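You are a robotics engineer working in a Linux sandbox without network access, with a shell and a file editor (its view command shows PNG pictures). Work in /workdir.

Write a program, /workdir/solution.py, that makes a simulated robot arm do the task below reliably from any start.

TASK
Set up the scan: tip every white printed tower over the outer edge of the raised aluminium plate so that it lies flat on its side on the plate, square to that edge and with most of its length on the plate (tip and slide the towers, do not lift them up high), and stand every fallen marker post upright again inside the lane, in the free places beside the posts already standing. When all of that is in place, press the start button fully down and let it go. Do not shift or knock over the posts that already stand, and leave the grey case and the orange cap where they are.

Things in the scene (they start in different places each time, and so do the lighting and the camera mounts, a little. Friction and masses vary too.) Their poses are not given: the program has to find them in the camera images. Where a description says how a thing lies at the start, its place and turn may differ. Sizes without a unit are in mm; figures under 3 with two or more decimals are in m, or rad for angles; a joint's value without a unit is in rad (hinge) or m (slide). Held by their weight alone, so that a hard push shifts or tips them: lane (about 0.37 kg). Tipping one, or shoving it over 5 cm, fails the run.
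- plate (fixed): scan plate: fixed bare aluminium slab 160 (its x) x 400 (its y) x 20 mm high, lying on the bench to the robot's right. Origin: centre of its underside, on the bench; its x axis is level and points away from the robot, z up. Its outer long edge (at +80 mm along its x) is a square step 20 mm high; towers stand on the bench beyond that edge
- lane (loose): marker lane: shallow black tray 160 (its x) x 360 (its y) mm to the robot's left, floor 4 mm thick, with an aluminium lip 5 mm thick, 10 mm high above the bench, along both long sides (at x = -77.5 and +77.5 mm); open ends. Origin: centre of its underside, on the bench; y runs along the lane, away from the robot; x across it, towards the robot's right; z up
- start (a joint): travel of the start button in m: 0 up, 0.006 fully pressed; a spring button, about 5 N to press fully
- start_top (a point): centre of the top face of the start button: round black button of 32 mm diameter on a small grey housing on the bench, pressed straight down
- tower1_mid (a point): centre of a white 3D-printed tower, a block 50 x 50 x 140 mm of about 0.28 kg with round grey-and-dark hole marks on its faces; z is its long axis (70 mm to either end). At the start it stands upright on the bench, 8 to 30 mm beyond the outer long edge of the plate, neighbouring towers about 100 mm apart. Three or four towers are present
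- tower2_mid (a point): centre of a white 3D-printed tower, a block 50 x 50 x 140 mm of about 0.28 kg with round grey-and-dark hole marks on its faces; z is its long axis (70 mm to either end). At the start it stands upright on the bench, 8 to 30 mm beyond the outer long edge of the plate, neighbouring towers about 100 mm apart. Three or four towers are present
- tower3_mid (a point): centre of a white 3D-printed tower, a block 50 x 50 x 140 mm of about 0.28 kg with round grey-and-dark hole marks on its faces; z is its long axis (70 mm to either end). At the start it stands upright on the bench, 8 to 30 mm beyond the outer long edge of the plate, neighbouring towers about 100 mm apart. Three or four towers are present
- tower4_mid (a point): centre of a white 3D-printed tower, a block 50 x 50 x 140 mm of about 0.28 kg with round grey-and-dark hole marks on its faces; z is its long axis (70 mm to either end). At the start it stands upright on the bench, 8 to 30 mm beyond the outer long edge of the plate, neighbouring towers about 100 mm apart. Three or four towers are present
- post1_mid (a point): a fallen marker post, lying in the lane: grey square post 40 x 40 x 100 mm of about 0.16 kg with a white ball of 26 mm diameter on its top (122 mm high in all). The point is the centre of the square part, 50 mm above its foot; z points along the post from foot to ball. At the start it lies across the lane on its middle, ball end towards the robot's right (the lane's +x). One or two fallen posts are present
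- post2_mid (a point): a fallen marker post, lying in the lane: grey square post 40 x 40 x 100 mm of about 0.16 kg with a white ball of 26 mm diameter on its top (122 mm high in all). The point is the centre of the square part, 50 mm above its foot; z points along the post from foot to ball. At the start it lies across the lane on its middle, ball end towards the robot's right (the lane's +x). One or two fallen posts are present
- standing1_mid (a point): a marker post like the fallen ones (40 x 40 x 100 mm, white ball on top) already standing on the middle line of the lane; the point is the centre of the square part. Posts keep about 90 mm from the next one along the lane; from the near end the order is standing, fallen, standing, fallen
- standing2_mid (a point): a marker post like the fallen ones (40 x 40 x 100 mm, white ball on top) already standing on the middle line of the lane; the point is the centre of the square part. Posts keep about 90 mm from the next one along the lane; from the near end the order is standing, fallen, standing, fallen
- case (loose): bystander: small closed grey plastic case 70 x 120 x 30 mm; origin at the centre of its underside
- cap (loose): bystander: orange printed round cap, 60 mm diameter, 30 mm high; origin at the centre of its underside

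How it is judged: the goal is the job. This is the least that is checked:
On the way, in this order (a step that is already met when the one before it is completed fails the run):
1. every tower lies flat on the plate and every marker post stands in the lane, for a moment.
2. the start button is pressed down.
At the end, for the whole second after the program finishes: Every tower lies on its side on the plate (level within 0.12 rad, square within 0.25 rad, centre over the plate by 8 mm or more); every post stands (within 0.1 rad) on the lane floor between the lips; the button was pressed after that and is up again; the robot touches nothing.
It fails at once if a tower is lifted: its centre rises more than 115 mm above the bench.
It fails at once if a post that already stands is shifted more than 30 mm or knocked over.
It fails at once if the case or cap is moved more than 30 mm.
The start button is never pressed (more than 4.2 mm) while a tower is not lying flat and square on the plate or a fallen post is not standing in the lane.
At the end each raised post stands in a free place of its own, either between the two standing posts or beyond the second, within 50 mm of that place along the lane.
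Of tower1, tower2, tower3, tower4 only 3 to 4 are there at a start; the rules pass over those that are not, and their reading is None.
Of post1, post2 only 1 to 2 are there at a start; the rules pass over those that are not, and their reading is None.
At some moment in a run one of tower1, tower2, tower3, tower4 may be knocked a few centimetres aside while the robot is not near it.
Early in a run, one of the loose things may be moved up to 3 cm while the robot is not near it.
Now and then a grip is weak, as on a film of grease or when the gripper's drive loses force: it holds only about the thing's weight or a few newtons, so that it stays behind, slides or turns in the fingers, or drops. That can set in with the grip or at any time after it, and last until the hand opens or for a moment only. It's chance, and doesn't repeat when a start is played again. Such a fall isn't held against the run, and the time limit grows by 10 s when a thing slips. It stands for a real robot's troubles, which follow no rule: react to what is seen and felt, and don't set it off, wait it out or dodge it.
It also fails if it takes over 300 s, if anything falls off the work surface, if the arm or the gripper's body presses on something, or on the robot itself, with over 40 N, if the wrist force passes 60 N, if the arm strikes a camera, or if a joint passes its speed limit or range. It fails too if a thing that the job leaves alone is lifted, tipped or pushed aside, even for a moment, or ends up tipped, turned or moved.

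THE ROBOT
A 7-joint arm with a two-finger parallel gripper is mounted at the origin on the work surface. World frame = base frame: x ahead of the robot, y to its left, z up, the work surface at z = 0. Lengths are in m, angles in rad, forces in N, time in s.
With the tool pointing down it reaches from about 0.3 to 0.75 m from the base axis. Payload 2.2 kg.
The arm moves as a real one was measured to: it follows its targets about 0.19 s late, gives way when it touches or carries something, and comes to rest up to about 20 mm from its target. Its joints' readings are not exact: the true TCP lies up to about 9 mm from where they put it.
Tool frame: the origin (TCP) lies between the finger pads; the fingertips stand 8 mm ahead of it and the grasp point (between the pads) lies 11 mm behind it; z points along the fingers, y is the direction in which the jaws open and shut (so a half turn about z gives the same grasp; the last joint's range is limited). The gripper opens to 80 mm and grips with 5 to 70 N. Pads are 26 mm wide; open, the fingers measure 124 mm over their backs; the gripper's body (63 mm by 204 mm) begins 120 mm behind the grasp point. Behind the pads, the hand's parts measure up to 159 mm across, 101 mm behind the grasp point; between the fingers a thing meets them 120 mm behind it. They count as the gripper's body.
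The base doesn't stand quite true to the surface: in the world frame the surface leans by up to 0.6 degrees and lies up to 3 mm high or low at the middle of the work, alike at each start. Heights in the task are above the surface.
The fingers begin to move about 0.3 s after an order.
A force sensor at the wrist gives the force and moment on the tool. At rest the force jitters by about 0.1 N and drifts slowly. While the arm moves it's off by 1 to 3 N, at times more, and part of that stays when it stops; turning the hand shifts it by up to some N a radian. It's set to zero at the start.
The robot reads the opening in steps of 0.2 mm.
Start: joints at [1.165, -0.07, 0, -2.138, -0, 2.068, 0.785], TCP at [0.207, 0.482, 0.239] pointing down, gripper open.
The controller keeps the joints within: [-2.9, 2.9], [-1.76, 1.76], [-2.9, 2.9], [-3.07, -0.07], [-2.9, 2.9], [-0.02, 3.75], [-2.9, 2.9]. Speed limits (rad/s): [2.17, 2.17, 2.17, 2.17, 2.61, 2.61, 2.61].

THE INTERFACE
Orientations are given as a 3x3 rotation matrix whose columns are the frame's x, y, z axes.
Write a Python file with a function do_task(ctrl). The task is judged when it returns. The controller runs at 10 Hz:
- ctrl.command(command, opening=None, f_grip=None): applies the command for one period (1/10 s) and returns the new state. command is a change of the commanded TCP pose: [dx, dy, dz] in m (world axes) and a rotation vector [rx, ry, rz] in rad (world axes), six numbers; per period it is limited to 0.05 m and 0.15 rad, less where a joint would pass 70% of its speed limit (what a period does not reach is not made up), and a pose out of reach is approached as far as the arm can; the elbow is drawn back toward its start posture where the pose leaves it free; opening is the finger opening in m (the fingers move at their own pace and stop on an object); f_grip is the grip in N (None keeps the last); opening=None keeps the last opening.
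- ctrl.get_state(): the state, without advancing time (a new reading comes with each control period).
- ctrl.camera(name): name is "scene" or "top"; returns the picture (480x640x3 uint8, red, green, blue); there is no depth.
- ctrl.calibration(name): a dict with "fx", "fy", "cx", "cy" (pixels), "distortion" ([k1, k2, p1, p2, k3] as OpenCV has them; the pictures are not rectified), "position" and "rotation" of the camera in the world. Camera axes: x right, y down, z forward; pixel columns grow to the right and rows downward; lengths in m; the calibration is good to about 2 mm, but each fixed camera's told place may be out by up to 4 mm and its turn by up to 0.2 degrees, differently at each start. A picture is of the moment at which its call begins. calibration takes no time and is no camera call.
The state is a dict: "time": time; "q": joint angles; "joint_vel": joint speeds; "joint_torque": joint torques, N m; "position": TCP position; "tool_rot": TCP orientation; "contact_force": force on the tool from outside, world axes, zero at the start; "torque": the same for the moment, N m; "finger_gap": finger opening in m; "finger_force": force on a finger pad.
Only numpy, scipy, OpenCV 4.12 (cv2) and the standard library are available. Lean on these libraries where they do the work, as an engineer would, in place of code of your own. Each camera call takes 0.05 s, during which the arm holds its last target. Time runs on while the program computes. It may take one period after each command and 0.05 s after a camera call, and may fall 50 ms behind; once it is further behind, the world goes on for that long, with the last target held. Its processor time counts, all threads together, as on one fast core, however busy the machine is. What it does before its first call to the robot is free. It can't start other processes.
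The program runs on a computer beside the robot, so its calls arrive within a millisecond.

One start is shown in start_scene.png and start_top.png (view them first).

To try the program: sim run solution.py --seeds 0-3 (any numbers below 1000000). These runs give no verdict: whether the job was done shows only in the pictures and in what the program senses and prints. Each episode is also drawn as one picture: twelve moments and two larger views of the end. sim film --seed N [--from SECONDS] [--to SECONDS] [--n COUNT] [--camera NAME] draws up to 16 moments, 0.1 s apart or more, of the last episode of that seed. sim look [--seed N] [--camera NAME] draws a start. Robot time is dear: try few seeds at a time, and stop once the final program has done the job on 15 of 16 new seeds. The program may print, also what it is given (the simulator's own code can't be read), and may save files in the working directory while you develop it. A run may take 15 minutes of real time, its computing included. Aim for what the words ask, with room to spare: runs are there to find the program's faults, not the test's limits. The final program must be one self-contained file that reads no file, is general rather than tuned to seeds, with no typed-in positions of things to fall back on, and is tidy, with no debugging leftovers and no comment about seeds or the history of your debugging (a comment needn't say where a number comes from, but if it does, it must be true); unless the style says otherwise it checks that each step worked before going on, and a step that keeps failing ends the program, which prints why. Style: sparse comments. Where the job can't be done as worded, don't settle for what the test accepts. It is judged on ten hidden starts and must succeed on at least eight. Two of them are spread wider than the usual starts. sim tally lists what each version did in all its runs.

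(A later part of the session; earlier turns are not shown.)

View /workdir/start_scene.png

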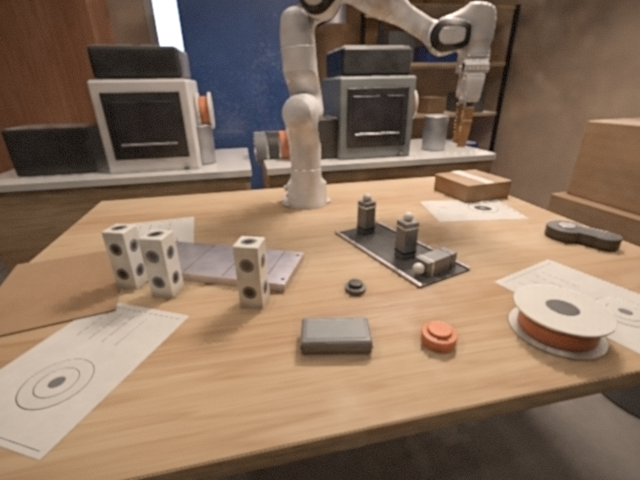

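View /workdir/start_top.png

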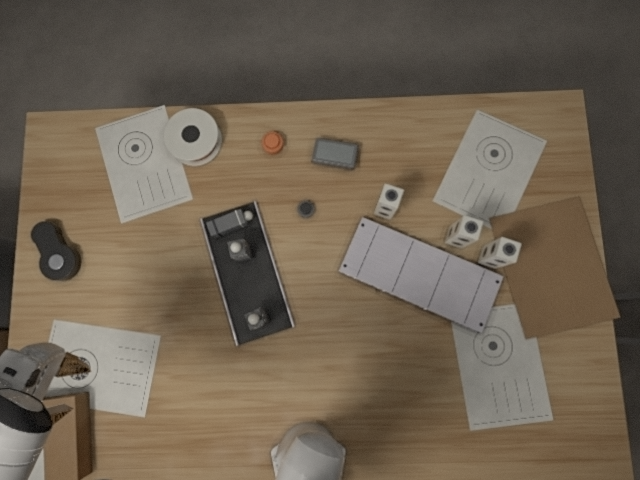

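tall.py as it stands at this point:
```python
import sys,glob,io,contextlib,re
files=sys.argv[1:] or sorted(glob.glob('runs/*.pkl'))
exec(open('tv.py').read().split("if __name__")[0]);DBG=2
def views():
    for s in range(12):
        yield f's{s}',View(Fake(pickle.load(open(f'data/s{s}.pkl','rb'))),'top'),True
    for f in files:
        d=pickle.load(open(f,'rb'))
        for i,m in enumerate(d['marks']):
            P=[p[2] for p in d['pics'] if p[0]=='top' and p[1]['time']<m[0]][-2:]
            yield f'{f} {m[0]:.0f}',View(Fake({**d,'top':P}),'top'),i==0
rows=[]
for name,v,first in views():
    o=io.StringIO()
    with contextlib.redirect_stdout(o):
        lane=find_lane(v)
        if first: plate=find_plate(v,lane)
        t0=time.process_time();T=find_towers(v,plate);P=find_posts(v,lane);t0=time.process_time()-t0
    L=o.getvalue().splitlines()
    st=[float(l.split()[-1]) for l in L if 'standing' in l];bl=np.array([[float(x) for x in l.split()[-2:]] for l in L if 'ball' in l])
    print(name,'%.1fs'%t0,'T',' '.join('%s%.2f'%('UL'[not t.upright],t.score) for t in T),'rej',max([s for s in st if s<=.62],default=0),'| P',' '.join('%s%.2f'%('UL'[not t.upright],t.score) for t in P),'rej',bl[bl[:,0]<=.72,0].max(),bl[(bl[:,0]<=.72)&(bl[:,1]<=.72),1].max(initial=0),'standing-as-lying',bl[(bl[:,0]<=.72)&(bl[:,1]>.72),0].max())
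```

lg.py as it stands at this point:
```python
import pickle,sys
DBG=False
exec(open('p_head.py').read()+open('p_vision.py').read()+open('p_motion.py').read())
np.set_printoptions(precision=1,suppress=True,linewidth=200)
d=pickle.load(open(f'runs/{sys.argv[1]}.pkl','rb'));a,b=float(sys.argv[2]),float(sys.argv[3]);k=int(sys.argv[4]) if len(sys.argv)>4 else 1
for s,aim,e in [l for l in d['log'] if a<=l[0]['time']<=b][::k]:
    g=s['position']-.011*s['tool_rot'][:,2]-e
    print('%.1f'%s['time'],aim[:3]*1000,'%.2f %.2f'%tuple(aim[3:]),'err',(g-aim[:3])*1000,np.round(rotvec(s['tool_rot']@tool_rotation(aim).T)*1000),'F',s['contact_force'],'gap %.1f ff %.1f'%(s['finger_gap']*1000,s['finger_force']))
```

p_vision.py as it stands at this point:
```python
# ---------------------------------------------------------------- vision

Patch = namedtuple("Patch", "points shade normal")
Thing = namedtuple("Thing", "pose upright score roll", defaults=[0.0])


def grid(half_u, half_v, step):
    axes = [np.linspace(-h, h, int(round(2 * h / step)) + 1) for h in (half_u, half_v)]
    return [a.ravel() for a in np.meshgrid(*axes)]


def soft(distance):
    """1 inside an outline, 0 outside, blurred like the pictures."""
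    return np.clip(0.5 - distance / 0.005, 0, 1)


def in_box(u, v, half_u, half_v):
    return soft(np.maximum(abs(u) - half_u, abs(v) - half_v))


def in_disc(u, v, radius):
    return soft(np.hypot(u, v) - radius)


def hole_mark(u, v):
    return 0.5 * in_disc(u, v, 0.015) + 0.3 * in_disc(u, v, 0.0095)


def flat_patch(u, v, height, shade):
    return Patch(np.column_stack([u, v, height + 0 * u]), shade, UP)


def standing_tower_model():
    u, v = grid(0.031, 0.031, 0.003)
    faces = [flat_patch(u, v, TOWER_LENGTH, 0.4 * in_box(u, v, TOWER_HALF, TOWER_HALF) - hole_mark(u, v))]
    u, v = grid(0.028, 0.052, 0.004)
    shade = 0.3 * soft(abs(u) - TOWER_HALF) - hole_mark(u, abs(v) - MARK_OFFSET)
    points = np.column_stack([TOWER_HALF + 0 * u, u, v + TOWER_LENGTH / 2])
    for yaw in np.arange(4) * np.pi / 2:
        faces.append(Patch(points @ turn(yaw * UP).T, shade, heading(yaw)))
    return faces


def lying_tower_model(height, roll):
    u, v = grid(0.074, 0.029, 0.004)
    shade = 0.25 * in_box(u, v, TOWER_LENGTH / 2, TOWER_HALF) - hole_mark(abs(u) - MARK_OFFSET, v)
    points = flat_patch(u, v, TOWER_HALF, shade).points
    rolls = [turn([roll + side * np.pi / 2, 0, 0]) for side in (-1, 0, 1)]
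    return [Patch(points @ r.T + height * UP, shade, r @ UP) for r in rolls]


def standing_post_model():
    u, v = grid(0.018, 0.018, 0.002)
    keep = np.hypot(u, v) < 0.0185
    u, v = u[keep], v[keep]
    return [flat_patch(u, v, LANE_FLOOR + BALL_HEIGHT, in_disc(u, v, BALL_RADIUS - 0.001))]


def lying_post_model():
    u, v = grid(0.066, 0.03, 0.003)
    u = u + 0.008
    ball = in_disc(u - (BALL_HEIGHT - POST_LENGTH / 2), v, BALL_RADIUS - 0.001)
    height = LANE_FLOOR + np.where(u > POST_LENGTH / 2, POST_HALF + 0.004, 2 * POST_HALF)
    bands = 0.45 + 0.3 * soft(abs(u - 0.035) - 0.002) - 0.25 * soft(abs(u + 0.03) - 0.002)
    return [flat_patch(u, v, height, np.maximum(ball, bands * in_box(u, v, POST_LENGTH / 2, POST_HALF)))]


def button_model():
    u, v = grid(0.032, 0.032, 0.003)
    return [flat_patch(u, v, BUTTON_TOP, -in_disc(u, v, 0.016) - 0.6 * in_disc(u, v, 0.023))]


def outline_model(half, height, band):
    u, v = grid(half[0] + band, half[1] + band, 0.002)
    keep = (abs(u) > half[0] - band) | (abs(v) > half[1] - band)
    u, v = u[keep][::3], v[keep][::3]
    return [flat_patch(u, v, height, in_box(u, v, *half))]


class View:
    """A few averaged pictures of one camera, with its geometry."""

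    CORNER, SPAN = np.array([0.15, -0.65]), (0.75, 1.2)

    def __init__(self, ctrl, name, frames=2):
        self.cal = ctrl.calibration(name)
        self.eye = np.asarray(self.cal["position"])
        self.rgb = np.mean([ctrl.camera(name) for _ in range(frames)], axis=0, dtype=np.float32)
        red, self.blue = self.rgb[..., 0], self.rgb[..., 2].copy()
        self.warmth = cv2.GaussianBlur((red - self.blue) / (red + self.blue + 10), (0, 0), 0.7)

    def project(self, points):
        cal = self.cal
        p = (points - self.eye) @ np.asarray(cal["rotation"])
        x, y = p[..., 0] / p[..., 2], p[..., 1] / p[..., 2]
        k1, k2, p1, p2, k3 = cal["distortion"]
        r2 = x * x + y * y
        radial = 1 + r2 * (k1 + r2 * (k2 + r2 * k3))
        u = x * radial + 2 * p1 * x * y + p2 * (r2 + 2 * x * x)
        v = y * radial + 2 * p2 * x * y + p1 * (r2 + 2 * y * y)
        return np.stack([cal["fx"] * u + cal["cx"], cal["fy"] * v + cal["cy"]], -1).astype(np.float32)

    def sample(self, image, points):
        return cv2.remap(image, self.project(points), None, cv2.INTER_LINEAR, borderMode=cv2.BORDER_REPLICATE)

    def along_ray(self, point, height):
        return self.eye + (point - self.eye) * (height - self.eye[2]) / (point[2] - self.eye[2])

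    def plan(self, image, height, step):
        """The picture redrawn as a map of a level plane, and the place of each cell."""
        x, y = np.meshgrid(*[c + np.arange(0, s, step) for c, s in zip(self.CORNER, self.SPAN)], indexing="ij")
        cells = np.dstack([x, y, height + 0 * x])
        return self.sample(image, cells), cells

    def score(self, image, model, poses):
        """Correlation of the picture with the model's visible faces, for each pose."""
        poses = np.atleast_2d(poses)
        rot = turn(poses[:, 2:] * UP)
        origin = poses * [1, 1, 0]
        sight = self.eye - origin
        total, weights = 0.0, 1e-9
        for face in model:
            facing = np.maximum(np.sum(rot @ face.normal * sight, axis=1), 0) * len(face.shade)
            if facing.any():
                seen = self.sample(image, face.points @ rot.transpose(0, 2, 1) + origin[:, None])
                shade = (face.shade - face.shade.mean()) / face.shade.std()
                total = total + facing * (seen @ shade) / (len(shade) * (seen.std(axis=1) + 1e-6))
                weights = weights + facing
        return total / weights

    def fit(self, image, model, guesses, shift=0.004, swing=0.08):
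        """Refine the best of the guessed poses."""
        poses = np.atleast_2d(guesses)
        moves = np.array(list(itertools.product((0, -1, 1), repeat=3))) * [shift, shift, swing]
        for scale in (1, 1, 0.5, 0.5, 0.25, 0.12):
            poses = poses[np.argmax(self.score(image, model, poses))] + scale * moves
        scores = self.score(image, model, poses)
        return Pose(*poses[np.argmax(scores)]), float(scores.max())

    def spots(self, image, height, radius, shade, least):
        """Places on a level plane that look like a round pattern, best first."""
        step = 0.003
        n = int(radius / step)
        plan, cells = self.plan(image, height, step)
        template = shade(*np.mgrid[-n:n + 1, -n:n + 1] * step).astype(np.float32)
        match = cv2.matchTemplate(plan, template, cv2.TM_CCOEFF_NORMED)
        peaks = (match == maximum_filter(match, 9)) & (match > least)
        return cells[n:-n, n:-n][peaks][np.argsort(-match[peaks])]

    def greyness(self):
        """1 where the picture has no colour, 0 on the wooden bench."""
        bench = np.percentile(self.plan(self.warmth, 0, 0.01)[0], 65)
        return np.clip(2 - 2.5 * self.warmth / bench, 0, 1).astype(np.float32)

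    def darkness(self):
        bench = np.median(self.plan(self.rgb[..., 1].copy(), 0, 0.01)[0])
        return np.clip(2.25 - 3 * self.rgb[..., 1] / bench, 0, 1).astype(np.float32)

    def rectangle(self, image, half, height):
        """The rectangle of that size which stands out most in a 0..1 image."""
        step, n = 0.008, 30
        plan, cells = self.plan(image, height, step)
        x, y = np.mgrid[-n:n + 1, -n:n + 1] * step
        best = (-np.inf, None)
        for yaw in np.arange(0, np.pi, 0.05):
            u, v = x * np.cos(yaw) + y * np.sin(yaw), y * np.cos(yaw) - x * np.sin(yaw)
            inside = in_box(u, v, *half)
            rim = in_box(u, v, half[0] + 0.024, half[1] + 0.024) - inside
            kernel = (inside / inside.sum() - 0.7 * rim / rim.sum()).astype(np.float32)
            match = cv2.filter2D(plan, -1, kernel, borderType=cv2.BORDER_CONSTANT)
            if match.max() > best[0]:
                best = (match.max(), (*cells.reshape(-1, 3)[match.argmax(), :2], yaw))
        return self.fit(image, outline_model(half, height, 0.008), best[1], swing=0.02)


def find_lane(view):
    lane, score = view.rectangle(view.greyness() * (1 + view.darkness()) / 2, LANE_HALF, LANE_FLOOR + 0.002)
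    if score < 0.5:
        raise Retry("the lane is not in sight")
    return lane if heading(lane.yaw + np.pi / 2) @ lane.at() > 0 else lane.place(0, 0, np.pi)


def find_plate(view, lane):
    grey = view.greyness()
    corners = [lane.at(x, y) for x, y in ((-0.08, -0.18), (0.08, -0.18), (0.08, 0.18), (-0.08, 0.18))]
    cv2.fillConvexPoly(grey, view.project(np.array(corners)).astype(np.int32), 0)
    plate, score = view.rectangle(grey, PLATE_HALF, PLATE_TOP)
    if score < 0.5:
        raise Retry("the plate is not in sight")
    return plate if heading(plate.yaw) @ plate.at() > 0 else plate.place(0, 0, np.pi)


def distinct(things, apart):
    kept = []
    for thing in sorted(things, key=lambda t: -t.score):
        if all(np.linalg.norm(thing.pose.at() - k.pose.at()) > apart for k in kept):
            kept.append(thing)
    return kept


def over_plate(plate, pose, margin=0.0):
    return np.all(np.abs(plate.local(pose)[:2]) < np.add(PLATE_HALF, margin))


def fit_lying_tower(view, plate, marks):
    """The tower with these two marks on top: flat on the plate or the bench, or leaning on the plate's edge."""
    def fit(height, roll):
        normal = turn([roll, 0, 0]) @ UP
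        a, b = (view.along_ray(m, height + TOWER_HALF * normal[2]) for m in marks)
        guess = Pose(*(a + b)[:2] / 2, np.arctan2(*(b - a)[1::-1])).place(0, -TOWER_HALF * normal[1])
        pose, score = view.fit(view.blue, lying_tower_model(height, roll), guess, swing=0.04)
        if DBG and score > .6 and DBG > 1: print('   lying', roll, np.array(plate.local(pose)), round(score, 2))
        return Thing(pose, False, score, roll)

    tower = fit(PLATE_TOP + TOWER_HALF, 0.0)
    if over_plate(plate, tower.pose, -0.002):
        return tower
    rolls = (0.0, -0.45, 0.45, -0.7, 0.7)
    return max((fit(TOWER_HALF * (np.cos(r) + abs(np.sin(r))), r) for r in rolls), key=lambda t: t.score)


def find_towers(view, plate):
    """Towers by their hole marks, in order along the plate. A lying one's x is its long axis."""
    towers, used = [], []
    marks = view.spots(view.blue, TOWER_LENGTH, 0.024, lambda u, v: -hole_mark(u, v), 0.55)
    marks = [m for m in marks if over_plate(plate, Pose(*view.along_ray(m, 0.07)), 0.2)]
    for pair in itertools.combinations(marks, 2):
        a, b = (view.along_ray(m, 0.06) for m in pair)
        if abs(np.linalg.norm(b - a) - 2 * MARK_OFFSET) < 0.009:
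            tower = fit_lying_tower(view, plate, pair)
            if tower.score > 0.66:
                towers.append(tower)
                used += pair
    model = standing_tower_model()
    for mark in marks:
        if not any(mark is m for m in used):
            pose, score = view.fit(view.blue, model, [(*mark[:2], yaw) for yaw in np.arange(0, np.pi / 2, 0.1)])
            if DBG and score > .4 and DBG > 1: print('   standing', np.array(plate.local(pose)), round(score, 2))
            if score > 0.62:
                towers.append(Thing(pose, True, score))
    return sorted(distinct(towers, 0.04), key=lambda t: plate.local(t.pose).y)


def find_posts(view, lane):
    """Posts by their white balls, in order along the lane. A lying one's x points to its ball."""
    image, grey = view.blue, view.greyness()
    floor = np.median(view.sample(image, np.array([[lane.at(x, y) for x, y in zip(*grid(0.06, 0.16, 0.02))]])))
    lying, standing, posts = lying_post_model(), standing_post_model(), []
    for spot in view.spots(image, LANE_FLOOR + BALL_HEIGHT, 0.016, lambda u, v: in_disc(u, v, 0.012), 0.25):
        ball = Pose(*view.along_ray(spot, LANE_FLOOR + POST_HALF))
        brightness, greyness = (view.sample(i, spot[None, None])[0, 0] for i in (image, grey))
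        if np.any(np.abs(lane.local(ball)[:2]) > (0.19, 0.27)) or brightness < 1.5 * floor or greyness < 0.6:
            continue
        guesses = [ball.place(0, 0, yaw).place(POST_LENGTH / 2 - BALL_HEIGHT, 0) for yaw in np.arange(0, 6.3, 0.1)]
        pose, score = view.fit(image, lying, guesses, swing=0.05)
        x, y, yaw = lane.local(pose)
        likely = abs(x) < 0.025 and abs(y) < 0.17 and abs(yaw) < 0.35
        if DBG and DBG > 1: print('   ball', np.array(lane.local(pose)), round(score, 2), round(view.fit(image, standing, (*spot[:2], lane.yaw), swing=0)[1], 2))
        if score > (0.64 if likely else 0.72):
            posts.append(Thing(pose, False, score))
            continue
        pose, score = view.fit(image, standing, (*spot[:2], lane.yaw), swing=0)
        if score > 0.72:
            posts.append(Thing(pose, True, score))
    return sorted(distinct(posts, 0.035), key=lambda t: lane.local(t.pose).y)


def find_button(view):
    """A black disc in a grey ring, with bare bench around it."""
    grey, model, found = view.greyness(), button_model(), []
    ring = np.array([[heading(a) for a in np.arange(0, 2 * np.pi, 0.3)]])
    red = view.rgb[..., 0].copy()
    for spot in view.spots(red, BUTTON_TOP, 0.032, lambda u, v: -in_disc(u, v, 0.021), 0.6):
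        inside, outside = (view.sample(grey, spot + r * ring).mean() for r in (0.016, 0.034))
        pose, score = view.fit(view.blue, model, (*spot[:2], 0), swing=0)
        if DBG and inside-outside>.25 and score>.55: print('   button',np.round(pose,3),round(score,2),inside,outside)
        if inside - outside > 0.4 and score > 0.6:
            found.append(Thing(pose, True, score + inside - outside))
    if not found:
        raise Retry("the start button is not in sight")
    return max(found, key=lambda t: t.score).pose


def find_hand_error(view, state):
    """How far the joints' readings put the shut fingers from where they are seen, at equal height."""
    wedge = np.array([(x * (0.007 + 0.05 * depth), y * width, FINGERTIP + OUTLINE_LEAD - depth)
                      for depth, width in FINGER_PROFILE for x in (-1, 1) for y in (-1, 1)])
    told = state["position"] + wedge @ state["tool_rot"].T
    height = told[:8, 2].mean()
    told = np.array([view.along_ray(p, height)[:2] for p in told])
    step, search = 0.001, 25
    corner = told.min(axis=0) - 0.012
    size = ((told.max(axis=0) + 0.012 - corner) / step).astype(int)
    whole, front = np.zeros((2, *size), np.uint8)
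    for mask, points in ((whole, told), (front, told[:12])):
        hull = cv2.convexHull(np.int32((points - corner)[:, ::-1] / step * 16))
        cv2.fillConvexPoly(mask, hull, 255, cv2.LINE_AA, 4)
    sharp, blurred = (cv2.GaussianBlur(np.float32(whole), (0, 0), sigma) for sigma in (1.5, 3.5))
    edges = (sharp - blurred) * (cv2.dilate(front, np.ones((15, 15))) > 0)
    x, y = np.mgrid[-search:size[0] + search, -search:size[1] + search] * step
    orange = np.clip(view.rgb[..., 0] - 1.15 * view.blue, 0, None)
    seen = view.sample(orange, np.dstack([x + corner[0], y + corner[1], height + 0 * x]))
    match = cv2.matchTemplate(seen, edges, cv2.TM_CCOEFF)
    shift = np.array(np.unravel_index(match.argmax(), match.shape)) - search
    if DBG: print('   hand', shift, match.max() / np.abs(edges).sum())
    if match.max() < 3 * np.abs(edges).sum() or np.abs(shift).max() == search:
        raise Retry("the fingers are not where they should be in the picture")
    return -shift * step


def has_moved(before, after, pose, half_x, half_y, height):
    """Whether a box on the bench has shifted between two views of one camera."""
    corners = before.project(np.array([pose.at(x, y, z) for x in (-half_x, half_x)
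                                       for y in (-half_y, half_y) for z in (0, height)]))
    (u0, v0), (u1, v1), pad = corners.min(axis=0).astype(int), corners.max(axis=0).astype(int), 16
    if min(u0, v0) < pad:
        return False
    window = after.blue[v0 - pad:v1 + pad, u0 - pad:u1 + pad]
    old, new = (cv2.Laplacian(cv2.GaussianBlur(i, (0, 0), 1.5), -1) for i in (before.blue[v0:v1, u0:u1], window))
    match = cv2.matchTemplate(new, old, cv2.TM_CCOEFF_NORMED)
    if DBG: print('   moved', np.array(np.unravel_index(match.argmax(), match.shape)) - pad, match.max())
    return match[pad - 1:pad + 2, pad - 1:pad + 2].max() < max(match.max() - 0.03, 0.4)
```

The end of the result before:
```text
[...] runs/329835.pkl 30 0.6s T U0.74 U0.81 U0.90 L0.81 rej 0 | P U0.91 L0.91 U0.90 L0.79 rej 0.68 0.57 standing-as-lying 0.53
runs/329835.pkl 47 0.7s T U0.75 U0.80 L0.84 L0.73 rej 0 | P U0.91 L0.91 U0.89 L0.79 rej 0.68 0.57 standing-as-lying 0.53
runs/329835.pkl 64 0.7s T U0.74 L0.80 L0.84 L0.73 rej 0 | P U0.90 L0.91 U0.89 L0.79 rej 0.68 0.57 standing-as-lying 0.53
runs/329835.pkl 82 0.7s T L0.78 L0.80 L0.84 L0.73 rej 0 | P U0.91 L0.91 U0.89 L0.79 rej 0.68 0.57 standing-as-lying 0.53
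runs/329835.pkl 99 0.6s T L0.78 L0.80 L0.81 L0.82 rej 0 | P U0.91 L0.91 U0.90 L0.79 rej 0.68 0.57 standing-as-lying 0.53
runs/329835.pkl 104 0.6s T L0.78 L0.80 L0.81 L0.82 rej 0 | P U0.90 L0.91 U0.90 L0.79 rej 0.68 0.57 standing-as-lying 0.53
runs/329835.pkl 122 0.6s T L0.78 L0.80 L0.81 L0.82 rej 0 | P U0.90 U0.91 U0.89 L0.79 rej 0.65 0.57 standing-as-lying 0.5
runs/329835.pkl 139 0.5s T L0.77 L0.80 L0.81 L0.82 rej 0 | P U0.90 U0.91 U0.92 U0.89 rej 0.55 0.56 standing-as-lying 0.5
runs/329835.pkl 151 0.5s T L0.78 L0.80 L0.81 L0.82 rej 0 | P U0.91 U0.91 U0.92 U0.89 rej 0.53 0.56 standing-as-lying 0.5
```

```bash
cd /workdir; python3 - <<'E'
s=open('p_vision.py').read()
a=s.index("def standing_post_model");b=s.index("def lying_post_model")
s=s[:a]+'''def standing_post_model(sight):
    """The ball against the post's own top, seen along `sight`."""
    u, v = grid(0.018, 0.018, 0.002)
    keep = np.hypot(u, v) < 0.0185
    u, v = u[keep], v[keep]
    du, dv = sight[:2] / -sight[2] * (BALL_HEIGHT - POST_LENGTH)
    return [flat_patch(u, v, LANE_FLOOR + POST_LENGTH, in_disc(u - du, v - dv, BALL_RADIUS - 0.001))]


'''+s[b:]
s=s.replace("def lying_tower_model(height, roll):","def lying_tower_model(height, roll, sides):").replace("for side in (-1, 0, 1)]","for side in sides]")
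s=s.replace("def fit(height, roll):","def fit(height, roll, sides=(-1, 0, 1)):").replace("lying_tower_model(height, roll), guess","lying_tower_model(height, roll, sides), guess").replace("fit(PLATE_TOP + TOWER_HALF, 0.0)","fit(PLATE_TOP + TOWER_HALF, 0.0, sides=(0,))")
s=s.replace("if tower.score > 0.66:","if tower.score > (0.68 if over_plate(plate, tower.pose) else 0.6):").replace("if score > 0.62:\n                towers","if score > 0.58:\n                towers")
a=s.index("        if DBG and DBG > 1: print('   ball'");b=s.index("    return sorted(distinct(posts")
s=s[:a]+'''        if DBG and DBG > 1: q, w = view.fit(image, standing_post_model(spot - view.eye), (*spot[:2], 0), swing=0); print('   ball', np.array(lane.local(pose)), np.array(lane.local(q)), round(score, 2), round(w, 2))
        if score > (0.64 if likely else 0.73):
            posts.append(Thing(pose, False, score))
            continue
        pose, score = view.fit(image, standing_post_model(spot - view.eye), (*spot[:2], 0), swing=0)
        x, y, _ = lane.local(pose)
        if score > (0.68 if abs(x) < 0.035 and abs(y) < 0.16 else 0.8):
            posts.append(Thing(pose, True, score))
'''+s[b:]
s=s.replace("lying, standing, posts = lying_post_model(), standing_post_model(), []","lying, posts = lying_post_model(), []")
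open('p_vision.py','w').write(s)
s=open('tall.py').read()
s+='''
    for l in L:
        if 'ball' in l and float(l.split()[-2])<.73 and .58<float(l.split()[-1])<.85: print('      ',l)
        if 'lying' in l and abs(float(l.replace('[',' ').split()[3]))>.2: print('      ',l)
'''
open('tall.py','w').write(s)
E
python3 tall.py runs/316571.pkl runs/329835.pkl | cut -c1-150
```

```text
s0 0.7s T U0.79 U0.79 U0.78 U0.80 rej 0.42 | P U0.97 U0.93 L0.91 rej 0.67 0.7 standing-as-lying 0.6
          ball [-0.025  0.128  0.029] [0.043 0.093 1.169] 0.52 0.7
          ball [0.036 0.128 3.137] [-0.004  0.095  1.169] 0.55 0.6
          ball [-0.16   0.309 -1.702] [-0.146  0.215  1.169] 0.44 0.59
          ball [-0.063  0.18   0.079] [0.009 0.144 1.169] 0.47 0.68
          ball [-0.144  0.182 -0.108] [-0.069  0.138  1.169] 0.55 0.62
s1 0.6s T U0.82 U0.82 U0.80 rej 0.4 | P U0.95 L0.94 U0.97 L0.91 rej 0.67 0.65 standing-as-lying 0.59
          ball [-0.205  0.266 -1.215] [-0.158  0.178  1.257] 0.32 0.65
          ball [-0.073  0.292 -1.165] [-0.043  0.212  1.257] 0.33 0.62
          ball [-0.106  0.194  0.01 ] [-0.032  0.158  1.257] 0.41 0.63
s2 0.9s T U0.75 U0.81 U0.83 U0.88 rej 0.41 | P U0.90 L0.85 U0.88 L0.80 rej 0.67 0.67 standing-as-lying 0.58
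          ball [-0.023  0.131  0.044] [0.052 0.103 1.359] 0.44 0.67
          ball [-0.155 -0.226  1.157] [-0.099 -0.177  1.359] 0.48 0.65
          ball [ 0.015  0.243 -1.456] [0.046 0.152 1.359] 0.41 0.65
s3 0.6s T U0.75 U0.81 U0.85 U0.90 rej 0 | P U0.91 L0.91 U0.90 L0.79 rej 0.68 0.69 standing-as-lying 0.54
          ball [-0.029 -0.047 -0.062] [ 0.044 -0.067  1.329] 0.55 0.59
          ball [-0.179 -0.186  1.138] [-0.121 -0.138  1.329] 0.53 0.66
          ball [-0.045  0.217  0.051] [0.032 0.188 1.329] 0.47 0.69
          ball [-0.158  0.319 -1.499] [-0.107  0.225  1.329] 0.45 0.61
          ball [-0.157  0.293 -1.524] [-0.118  0.204  1.329] 0.44 0.73
          ball [-0.158  0.318 -1.549] [-0.13   0.225  1.329] 0.45 0.63
s4 0.4s T U0.80 U0.76 U0.77 rej 0.42 | P U0.96 U0.96 L0.93 rej 0.6 0.71 standing-as-lying 0.57
          ball [-0.148  0.198  0.097] [-0.073  0.181  1.324] 0.48 0.66
          ball [-0.024  0.143 -0.028] [0.045 0.111 1.324] 0.54 0.59
          ball [-0.108  0.2    0.065] [-0.029  0.169  1.324] 0.46 0.71
s5 0.6s T U0.80 U0.80 U0.83 U0.84 rej 0 | P U0.95 L0.92 U0.94 L0.91 rej 0.67 0.68 standing-as-lying 0.52
          ball [-0.028  0.134  0.08 ] [0.043 0.104 1.364] 0.48 0.68
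          ball [-0.195  0.281 -1.513] [-0.155  0.189  1.364] 0.47 0.59
          ball [-0.022 -0.043  0.024] [ 0.05  -0.06   1.364] 0.47 0.61
          ball [-0.198 -0.225  1.18 ] [-0.143 -0.176  1.364] 0.49 0.65
          ball [-0.077  0.182  0.137] [0.002 0.155 1.364] 0.44 0.66
s6 0.6s T U0.74 U0.75 U0.82 U0.83 rej 0 | P U0.94 L0.92 U0.98 L0.86 rej 0.65 0.7 standing-as-lying 0.56
          ball [-0.088  0.213  1.901] [-0.087  0.231  1.277] 0.33 0.7
          ball [-0.028  0.135  0.161] [0.037 0.113 1.277] 0.38 0.62
s7 0.4s T U0.72 U0.84 U0.90 rej 0.46 | P U0.95 U0.93 L0.79 rej 0.57 0.72 standing-as-lying 0.54
          ball [ 0.012  0.145 -3.039] [-0.041  0.108  1.139] 0.57 0.62
          ball [-0.17   0.244 -0.133] [-0.1    0.199  1.139] 0.48 0.72
          ball [ 0.036  0.147 -3.052] [-0.015  0.11   1.139] 0.43 0.59
          ball [-0.029  0.14   0.086] [0.032 0.114 1.139] 0.51 0.62
s8 0.5s T U0.80 U0.78 U0.82 U0.78 rej 0 | P U0.94 L0.94 U0.97 L0.85 rej 0.69 0.71 standing-as-lying 0.48
          ball [-0.2    0.253 -0.003] [-0.125  0.219  1.269] 0.5 0.71
          ball [-0.02   0.1   -1.384] [0.008 0.014 1.269] 0.33 0.6
s9 1.0s T U0.80 U0.79 U0.79 U0.81 rej 0 | P U0.94 L0.92 U0.91 L0.88 rej 0.69 0.69 standing-as-lying 0.52
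          ball [0.011 0.125 3.044] [-0.037  0.097  1.114] 0.69 0.62
          ball [-0.027  0.127 -0.033] [0.035 0.089 1.114] 0.49 0.69
          ball [-0.032 -0.045 -0.083] [ 0.033 -0.074  1.114] 0.52 0.62
          ball [-0.019  0.24  -1.558] [-0.004  0.142  1.114] 0.41 0.68
          ball [-0.155  0.178 -0.164] [-0.073  0.129  1.114] 0.52 0.65
          ball [-0.023  0.099 -1.233] [0.009 0.021 1.114] 0.33 0.63
s10 0.9s T U0.84 U0.81 U0.81 U0.78 rej 0 | P U0.96 L0.95 U0.96 L0.91 rej 0.64 0.72 standing-as-lying 0.51
          ball [-0.022  0.127 -0.008] [0.04  0.092 1.139] 0.53 0.65
          ball [-0.061  0.207  1.488] [-0.048  0.22   1.139] 0.4 0.72
          ball [0.041 0.123 3.044] [-0.004  0.096  1.139] 0.56 0.6
          ball [-0.116  0.181 -0.033] [-0.044  0.145  1.139] 0.38 0.65
s11 0.6s T U0.79 U0.80 U0.83 rej 0.46 | P U0.98 L0.94 U0.98 rej 0.61 0.67 standing-as-lying 0.61
          ball [-0.169  0.222  0.4  ] [-0.09   0.208  1.334] 0.32 0.67
          ball [-0.045  0.211  2.096] [-0.057  0.215  1.334] 0.38 0.63
          ball [-0.036 -0.128 -0.4  ] [ 0.032 -0.162  1.334] 0.37 0.63
          ball [-0.023  0.09  -1.337] [0.018 0.01  1.334] 0.35 0.66
          ball [ 0.01   0.18  -3.125] [-0.009  0.145  1.334] 0.52 0.66
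          ball [-0.145  0.136  0.044] [-0.065  0.106  1.334] 0.52 0.65
runs/316571.pkl 1 0.9s T U0.75 U0.81 U0.83 U0.88 rej 0.41 | P U0.90 L0.85 U0.88 L0.80 rej 0.67 0.68 standing-as-lying 0.58
          ball [-0.023  0.131  0.044] [0.052 0.102 1.359] 0.44 0.68
          ball [-0.155 -0.226  1.157] [-0.099 -0.177  1.359] 0.48 0.65
          ball [ 0.015  0.243 -1.456] [0.046 0.152 1.359] 0.42 0.65
runs/316571.pkl 13 0.8s T U0.74 U0.82 U0.83 U0.88 rej 0.41 | P U0.90 L0.84 U0.88 L0.79 rej 0.67 0.67 standing-as-lying 0.58
          ball [0.039 0.091 1.725] [0.053 0.106 1.357] 0.26 0.61
          ball [-0.022  0.131  0.054] [0.053 0.103 1.357] 0.45 0.67
          ball [-0.186 -0.155 -0.359] [-0.1   -0.177  1.357] 0.49 0.65
          ball [ 0.016  0.243 -1.446] [0.045 0.152 1.357] 0.41 0.65
runs/316571.pkl 30 1.0s T U0.74 U0.82 U0.84 L0.88 rej 0.42 | P U0.90 L0.84 U0.88 L0.80 rej 0.67 0.65 standing-as-lying 0.57
          ball [0.039 0.091 1.731] [0.053 0.106 1.357] 0.27 0.62
          ball [-0.026 -0.048 -0.021] [ 0.048 -0.068  1.357] 0.51 0.63
          ball [-0.186 -0.155 -0.359] [-0.1   -0.177  1.357] 0.5 0.65
          ball [ 0.016  0.242 -1.446] [0.045 0.152 1.357] 0.41 0.65
runs/316571.pkl 47 0.9s T U0.74 U0.82 L0.88 L0.88 rej 0.42 | P U0.90 L0.84 U0.88 L0.80 rej 0.67 0.65 standing-as-lying 0.57
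          ball [0.039 0.091 1.725] [0.053 0.106 1.357] 0.27 0.62
          ball [-0.186 -0.155 -0.359] [-0.1   -0.177  1.357] 0.5 0.65
          ball [ 0.016  0.242 -1.446] [0.045 0.152 1.357] 0.42 0.65
runs/316571.pkl 65 1.0s T U0.78 L0.87 L0.88 L0.87 rej 0 | P U0.90 L0.84 U0.88 L0.80 rej 0.67 0.65 standing-as-lying 0.57
          ball [0.039 0.091 1.725] [0.053 0.106 1.357] 0.27 0.62
          ball [-0.186 -0.155 -0.359] [-0.1   -0.177  1.357] 0.5 0.65
          ball [ 0.016  0.242 -1.434] [0.045 0.152 1.357] 0.41 0.65
runs/316571.pkl 83 1.0s T L0.85 L0.87 L0.88 L0.86 rej 0 | P U0.90 L0.84 U0.88 L0.80 rej 0.67 0.67 standing-as-lying 0.57
          ball [0.039 0.091 1.725] [0.053 0.106 1.357] 0.27 0.61
          ball [-0.026 -0.048 -0.021] [ 0.048 -0.068  1.357] 0.51 0.63
          ball [-0.022  0.131  0.053] [0.053 0.103 1.357] 0.45 0.67
          ball [-0.186 -0.155 -0.359] [-0.1   -0.177  1.357] 0.5 0.65
          ball [ 0.016  0.243 -1.446] [0.045 0.152 1.357] 0.42 0.65
runs/316571.pkl 88 1.0s T L0.85 L0.87 L0.88 L0.87 rej 0 | P U0.90 L0.84 U0.88 L0.80 rej 0.67 0.65 standing-as-lying 0.58
          ball [0.038 0.091 1.727] [0.053 0.106 1.359] 0.27 0.62
          ball [-0.187 -0.156 -0.344] [-0.099 -0.177  1.359] 0.49 0.65
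          ball [ 0.015  0.243 -1.444] [0.045 0.152 1.359] 0.41 0.65
runs/316571.pkl 106 0.8s T L0.85 L0.87 L0.88 L0.86 rej 0 | P U0.90 U0.90 U0.88 L0.80 rej 0.66 0.65 standing-as-lying 0.54
          ball [0.039 0.091 1.731] [0.053 0.106 1.357] 0.26 0.62
          ball [-0.186 -0.155 -0.359] [-0.1   -0.177  1.357] 0.49 0.65
          ball [ 0.016  0.243 -1.434] [0.045 0.152 1.357] 0.41 0.65
runs/316571.pkl 124 0.8s T L0.85 L0.87 L0.88 L0.87 rej 0 | P U0.90 U0.90 U0.88 U0.85 rej 0.54 0.64 standing-as-lying 0.54
          ball [ 0.017  0.242 -1.423] [0.046 0.152 1.354] 0.46 0.74
          ball [-0.186 -0.155 -0.361] [-0.1   -0.177  1.354] 0.49 0.64
runs/316571.pkl 124 0.9s T L0.85 L0.87 L0.88 L0.86 rej 0 | P U0.89 U0.90 U0.88 U0.85 rej 0.54 0.65 standing-as-lying 0.54
          ball [ 0.017  0.242 -1.43 ] [0.046 0.152 1.354] 0.46 0.74
          ball [-0.187 -0.155 -0.348] [-0.1   -0.177  1.354] 0.51 0.65
runs/316571.pkl 125 0.9s T L0.86 L0.87 L0.88 L0.87 rej 0 | P U0.90 U0.91 U0.88 U0.85 rej 0.55 0.65 standing-as-lying 0.55
          ball [ 0.016  0.242 -1.434] [0.044 0.152 1.357] 0.46 0.73
          ball [-0.187 -0.155 -0.346] [-0.1   -0.177  1.357] 0.51 0.65
          ball [-0.109  0.175  0.129] [-0.028  0.15   1.357] 0.48 0.59
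runs/316571.pkl 125 0.9s T L0.85 L0.87 L0.88 L0.87 rej 0 | P U0.90 U0.91 U0.88 U0.85 rej 0.55 0.65 standing-as-lying 0.55
          ball [ 0.017  0.242 -1.436] [0.046 0.152 1.354] 0.46 0.73
          ball [-0.187 -0.155 -0.348] [-0.1   -0.177  1.354] 0.51 0.65
runs/329835.pkl 1 0.7s T U0.75 U0.81 U0.85 U0.90 rej 0.41 | P U0.91 L0.91 U0.90 L0.79 rej 0.68 0.69 standing-as-lying 0.54
          ball [-0.029 -0.047 -0.061] [ 0.044 -0.067  1.329] 0.54 0.6
          ball [-0.179 -0.186  1.139] [-0.121 -0.139  1.329] 0.53 0.66
          ball [-0.158  0.323 -1.498] [-0.108  0.225  1.329] 0.44 0.65
          ball [-0.045  0.217  0.051] [0.032 0.188 1.329] 0.47 0.69
          ball [-0.157  0.293 -1.523] [-0.118  0.204  1.329] 0.44 0.74
runs/329835.pkl 13 0.8s T U0.74 U0.81 U0.85 U0.90 rej 0 | P U0.91 L0.91 U0.90 L0.79 rej 0.68 0.7 standing-as-lying 0.53
          ball [-0.029 -0.047 -0.061] [ 0.044 -0.067  1.329] 0.54 0.59
          ball [-0.179 -0.186  1.139] [-0.121 -0.139  1.329] 0.52 0.65
          ball [-0.158  0.317 -1.555] [-0.13   0.223  1.329] 0.46 0.7
          ball [-0.045  0.217  0.051] [0.032 0.188 1.329] 0.47 0.69
          ball [-0.156  0.281 -1.517] [-0.118  0.204  1.329] 0.46 0.73
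          ball [-0.158  0.321 -1.498] [-0.107  0.225  1.329] 0.45 0.63
runs/329835.pkl 30 0.8s T U0.74 U0.81 U0.90 L0.84 rej 0 | P U0.91 L0.91 U0.90 L0.79 rej 0.68 0.72 standing-as-lying 0.53
          ball [-0.029 -0.046 -0.061] [ 0.044 -0.067  1.329] 0.54 0.59
          ball [-0.179 -0.186  1.139] [-0.121 -0.139  1.329] 0.53 0.66
          ball [-0.045  0.217  0.051] [0.032 0.188 1.329] 0.47 0.69
          ball [-0.157  0.3   -1.53 ] [-0.118  0.204  1.329] 0.45 0.72
          ball [-0.158  0.319 -1.498] [-0.11   0.226  1.329] 0.45 0.61
runs/329835.pkl 47 0.9s T U0.75 U0.80 L0.86 L0.73 rej 0 | P U0.92 L0.91 U0.90 L0.79 rej 0.68 0.69 standing-as-lying 0.53
          lying 0.0 [-0.051  0.255  3.084] 0.76
          lying 0.0 [-0.049  0.257  3.089] 0.73
          lying -0.45 [-0.049  0.266  3.089] 0.62
          ball [-0.029 -0.047 -0.062] [ 0.044 -0.067  1.329] 0.54 0.59
          ball [-0.179 -0.186  1.138] [-0.121 -0.138  1.329] 0.53 0.66
          ball [-0.158  0.318 -1.555] [-0.13   0.224  1.329] 0.46 0.67
          ball [-0.045  0.217  0.051] [0.032 0.188 1.329] 0.47 0.69
          ball [-0.158  0.319 -1.499] [-0.107  0.226  1.329] 0.45 0.62
          ball [-0.157  0.3   -1.53 ] [-0.118  0.204  1.329] 0.44 0.73
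runs/329835.pkl 64 0.9s T U0.74 L0.85 L0.86 L0.73 rej 0 | P U0.91 L0.91 U0.90 L0.79 rej 0.68 0.71 standing-as-lying 0.53
          lying 0.0 [-0.051  0.255  3.084] 0.76
          lying 0.0 [-0.049  0.257  3.089] 0.73
          lying -0.45 [-0.049  0.266  3.084] 0.62
          ball [-0.029 -0.047 -0.062] [ 0.044 -0.067  1.329] 0.54 0.59
          ball [-0.179 -0.186  1.138] [-0.121 -0.138  1.329] 0.53 0.66
          ball [-0.045  0.217  0.045] [0.032 0.188 1.329] 0.47 0.69
          ball [-0.158  0.317 -1.549] [-0.13   0.223  1.329] 0.45 0.66
          ball [-0.159  0.325 -1.499] [-0.108  0.225  1.329] 0.44 0.65
          ball [-0.156  0.281 -1.518] [-0.118  0.204  1.329] 0.46 0.71
runs/329835.pkl 82 0.9s T L0.86 L0.85 L0.86 L0.73 rej 0 | P U0.91 L0.91 U0.90 L0.79 rej 0.68 0.69 standing-as-lying 0.53
          lying 0.0 [-0.051  0.255  3.084] 0.76
          lying 0.0 [-0.049  0.257  3.089] 0.73
          lying -0.45 [-0.049  0.266  3.084] 0.62
          ball [-0.029 -0.047 -0.062] [ 0.044 -0.067  1.329] 0.54 0.6
          ball [-0.179 -0.186  1.138] [-0.121 -0.138  1.329] 0.53 0.66
          ball [-0.157  0.3   -1.536] [-0.118  0.204  1.329] 0.44 0.75
          ball [-0.045  0.217  0.051] [0.032 0.188 1.329] 0.47 0.69
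          ball [-0.158  0.318 -1.555] [-0.13   0.225  1.329] 0.46 0.68
          ball [-0.158  0.319 -1.499] [-0.107  0.226  1.329] 0.45 0.61
runs/329835.pkl 99 0.8s T L0.86 L0.85 L0.83 L0.85 rej 0 | P U0.92 L0.91 U0.90 L0.79 rej 0.68 0.69 standing-as-lying 0.53
          ball [-0.029 -0.047 -0.062] [ 0.044 -0.067  1.329] 0.54 0.59
          ball [-0.179 -0.186  1.138] [-0.121 -0.138  1.329] 0.53 0.66
          ball [-0.045  0.217  0.051] [0.032 0.188 1.329] 0.47 0.69
          ball [-0.156  0.293 -1.524] [-0.119  0.204  1.329] 0.44 0.73
          ball [-0.158  0.317 -1.555] [-0.13   0.224  1.329] 0.46 0.64
          ball [-0.159  0.325 -1.499] [-0.106  0.225  1.329] 0.44 0.62
runs/329835.pkl 104 0.7s T L0.86 L0.85 L0.83 L0.85 rej 0 | P U0.91 L0.91 U0.90 L0.79 rej 0.68 0.69 standing-as-lying 0.53
          ball [-0.029 -0.047 -0.061] [ 0.044 -0.067  1.329] 0.54 0.59
          ball [-0.179 -0.186  1.139] [-0.121 -0.139  1.329] 0.53 0.65
          ball [-0.158  0.317 -1.555] [-0.13   0.224  1.329] 0.46 0.68
          ball [-0.045  0.217  0.051] [0.032 0.188 1.329] 0.47 0.69
          ball [-0.157  0.293 -1.523] [-0.118  0.204  1.329] 0.44 0.74
          ball [-0.158  0.323 -1.498] [-0.106  0.225  1.329] 0.45 0.62
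runs/329835.pkl 122 0.7s T L0.86 L0.85 L0.83 L0.85 rej 0 | P U0.91 U0.91 U0.90 L0.79 rej 0.65 0.69 standing-as-lying 0.5
          ball [-0.179 -0.186  1.138] [-0.121 -0.138  1.329] 0.52 0.66
          ball [-0.045  0.217  0.051] [0.032 0.188 1.329] 0.47 0.69
          ball [-0.156  0.293 -1.524] [-0.118  0.205  1.329] 0.44 0.74
          ball [-0.158  0.323 -1.499] [-0.107  0.225  1.329] 0.45 0.62
          ball [-0.158  0.319 -1.549] [-0.13   0.223  1.329] 0.45 0.65
runs/329835.pkl 139 0.7s T L0.85 L0.85 L0.83 L0.85 rej 0 | P U0.91 U0.92 U0.90 U0.89 rej 0.55 0.69 standing-as-lying 0.5
          ball [-0.209 -0.118 -0.367] [-0.121 -0.139  1.329] 0.55 0.66
          ball [-0.159  0.315 -1.555] [-0.13   0.221  1.329] 0.46 0.69
          ball [-0.158  0.315 -1.498] [-0.108  0.223  1.329] 0.45 0.65
          ball [-0.046  0.216  0.051] [0.032 0.186 1.329] 0.47 0.69
          ball [-0.157  0.291 -1.523] [-0.118  0.203  1.329] 0.44 0.73
runs/329835.pkl 151 0.6s T L0.85 L0.85 L0.83 L0.85 rej 0 | P U0.91 U0.91 U0.91 U0.88 rej 0.53 0.71 standing-as-lying 0.5
          ball [-0.179 -0.187  1.135] [-0.121 -0.14   1.332] 0.53 0.66
          ball [-0.159  0.314 -1.553] [-0.13   0.221  1.332] 0.46 0.69
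          ball [-0.046  0.216  0.053] [0.031 0.187 1.332] 0.47 0.69
          ball [-0.157  0.289 -1.521] [-0.118  0.203  1.332] 0.44 0.71
```

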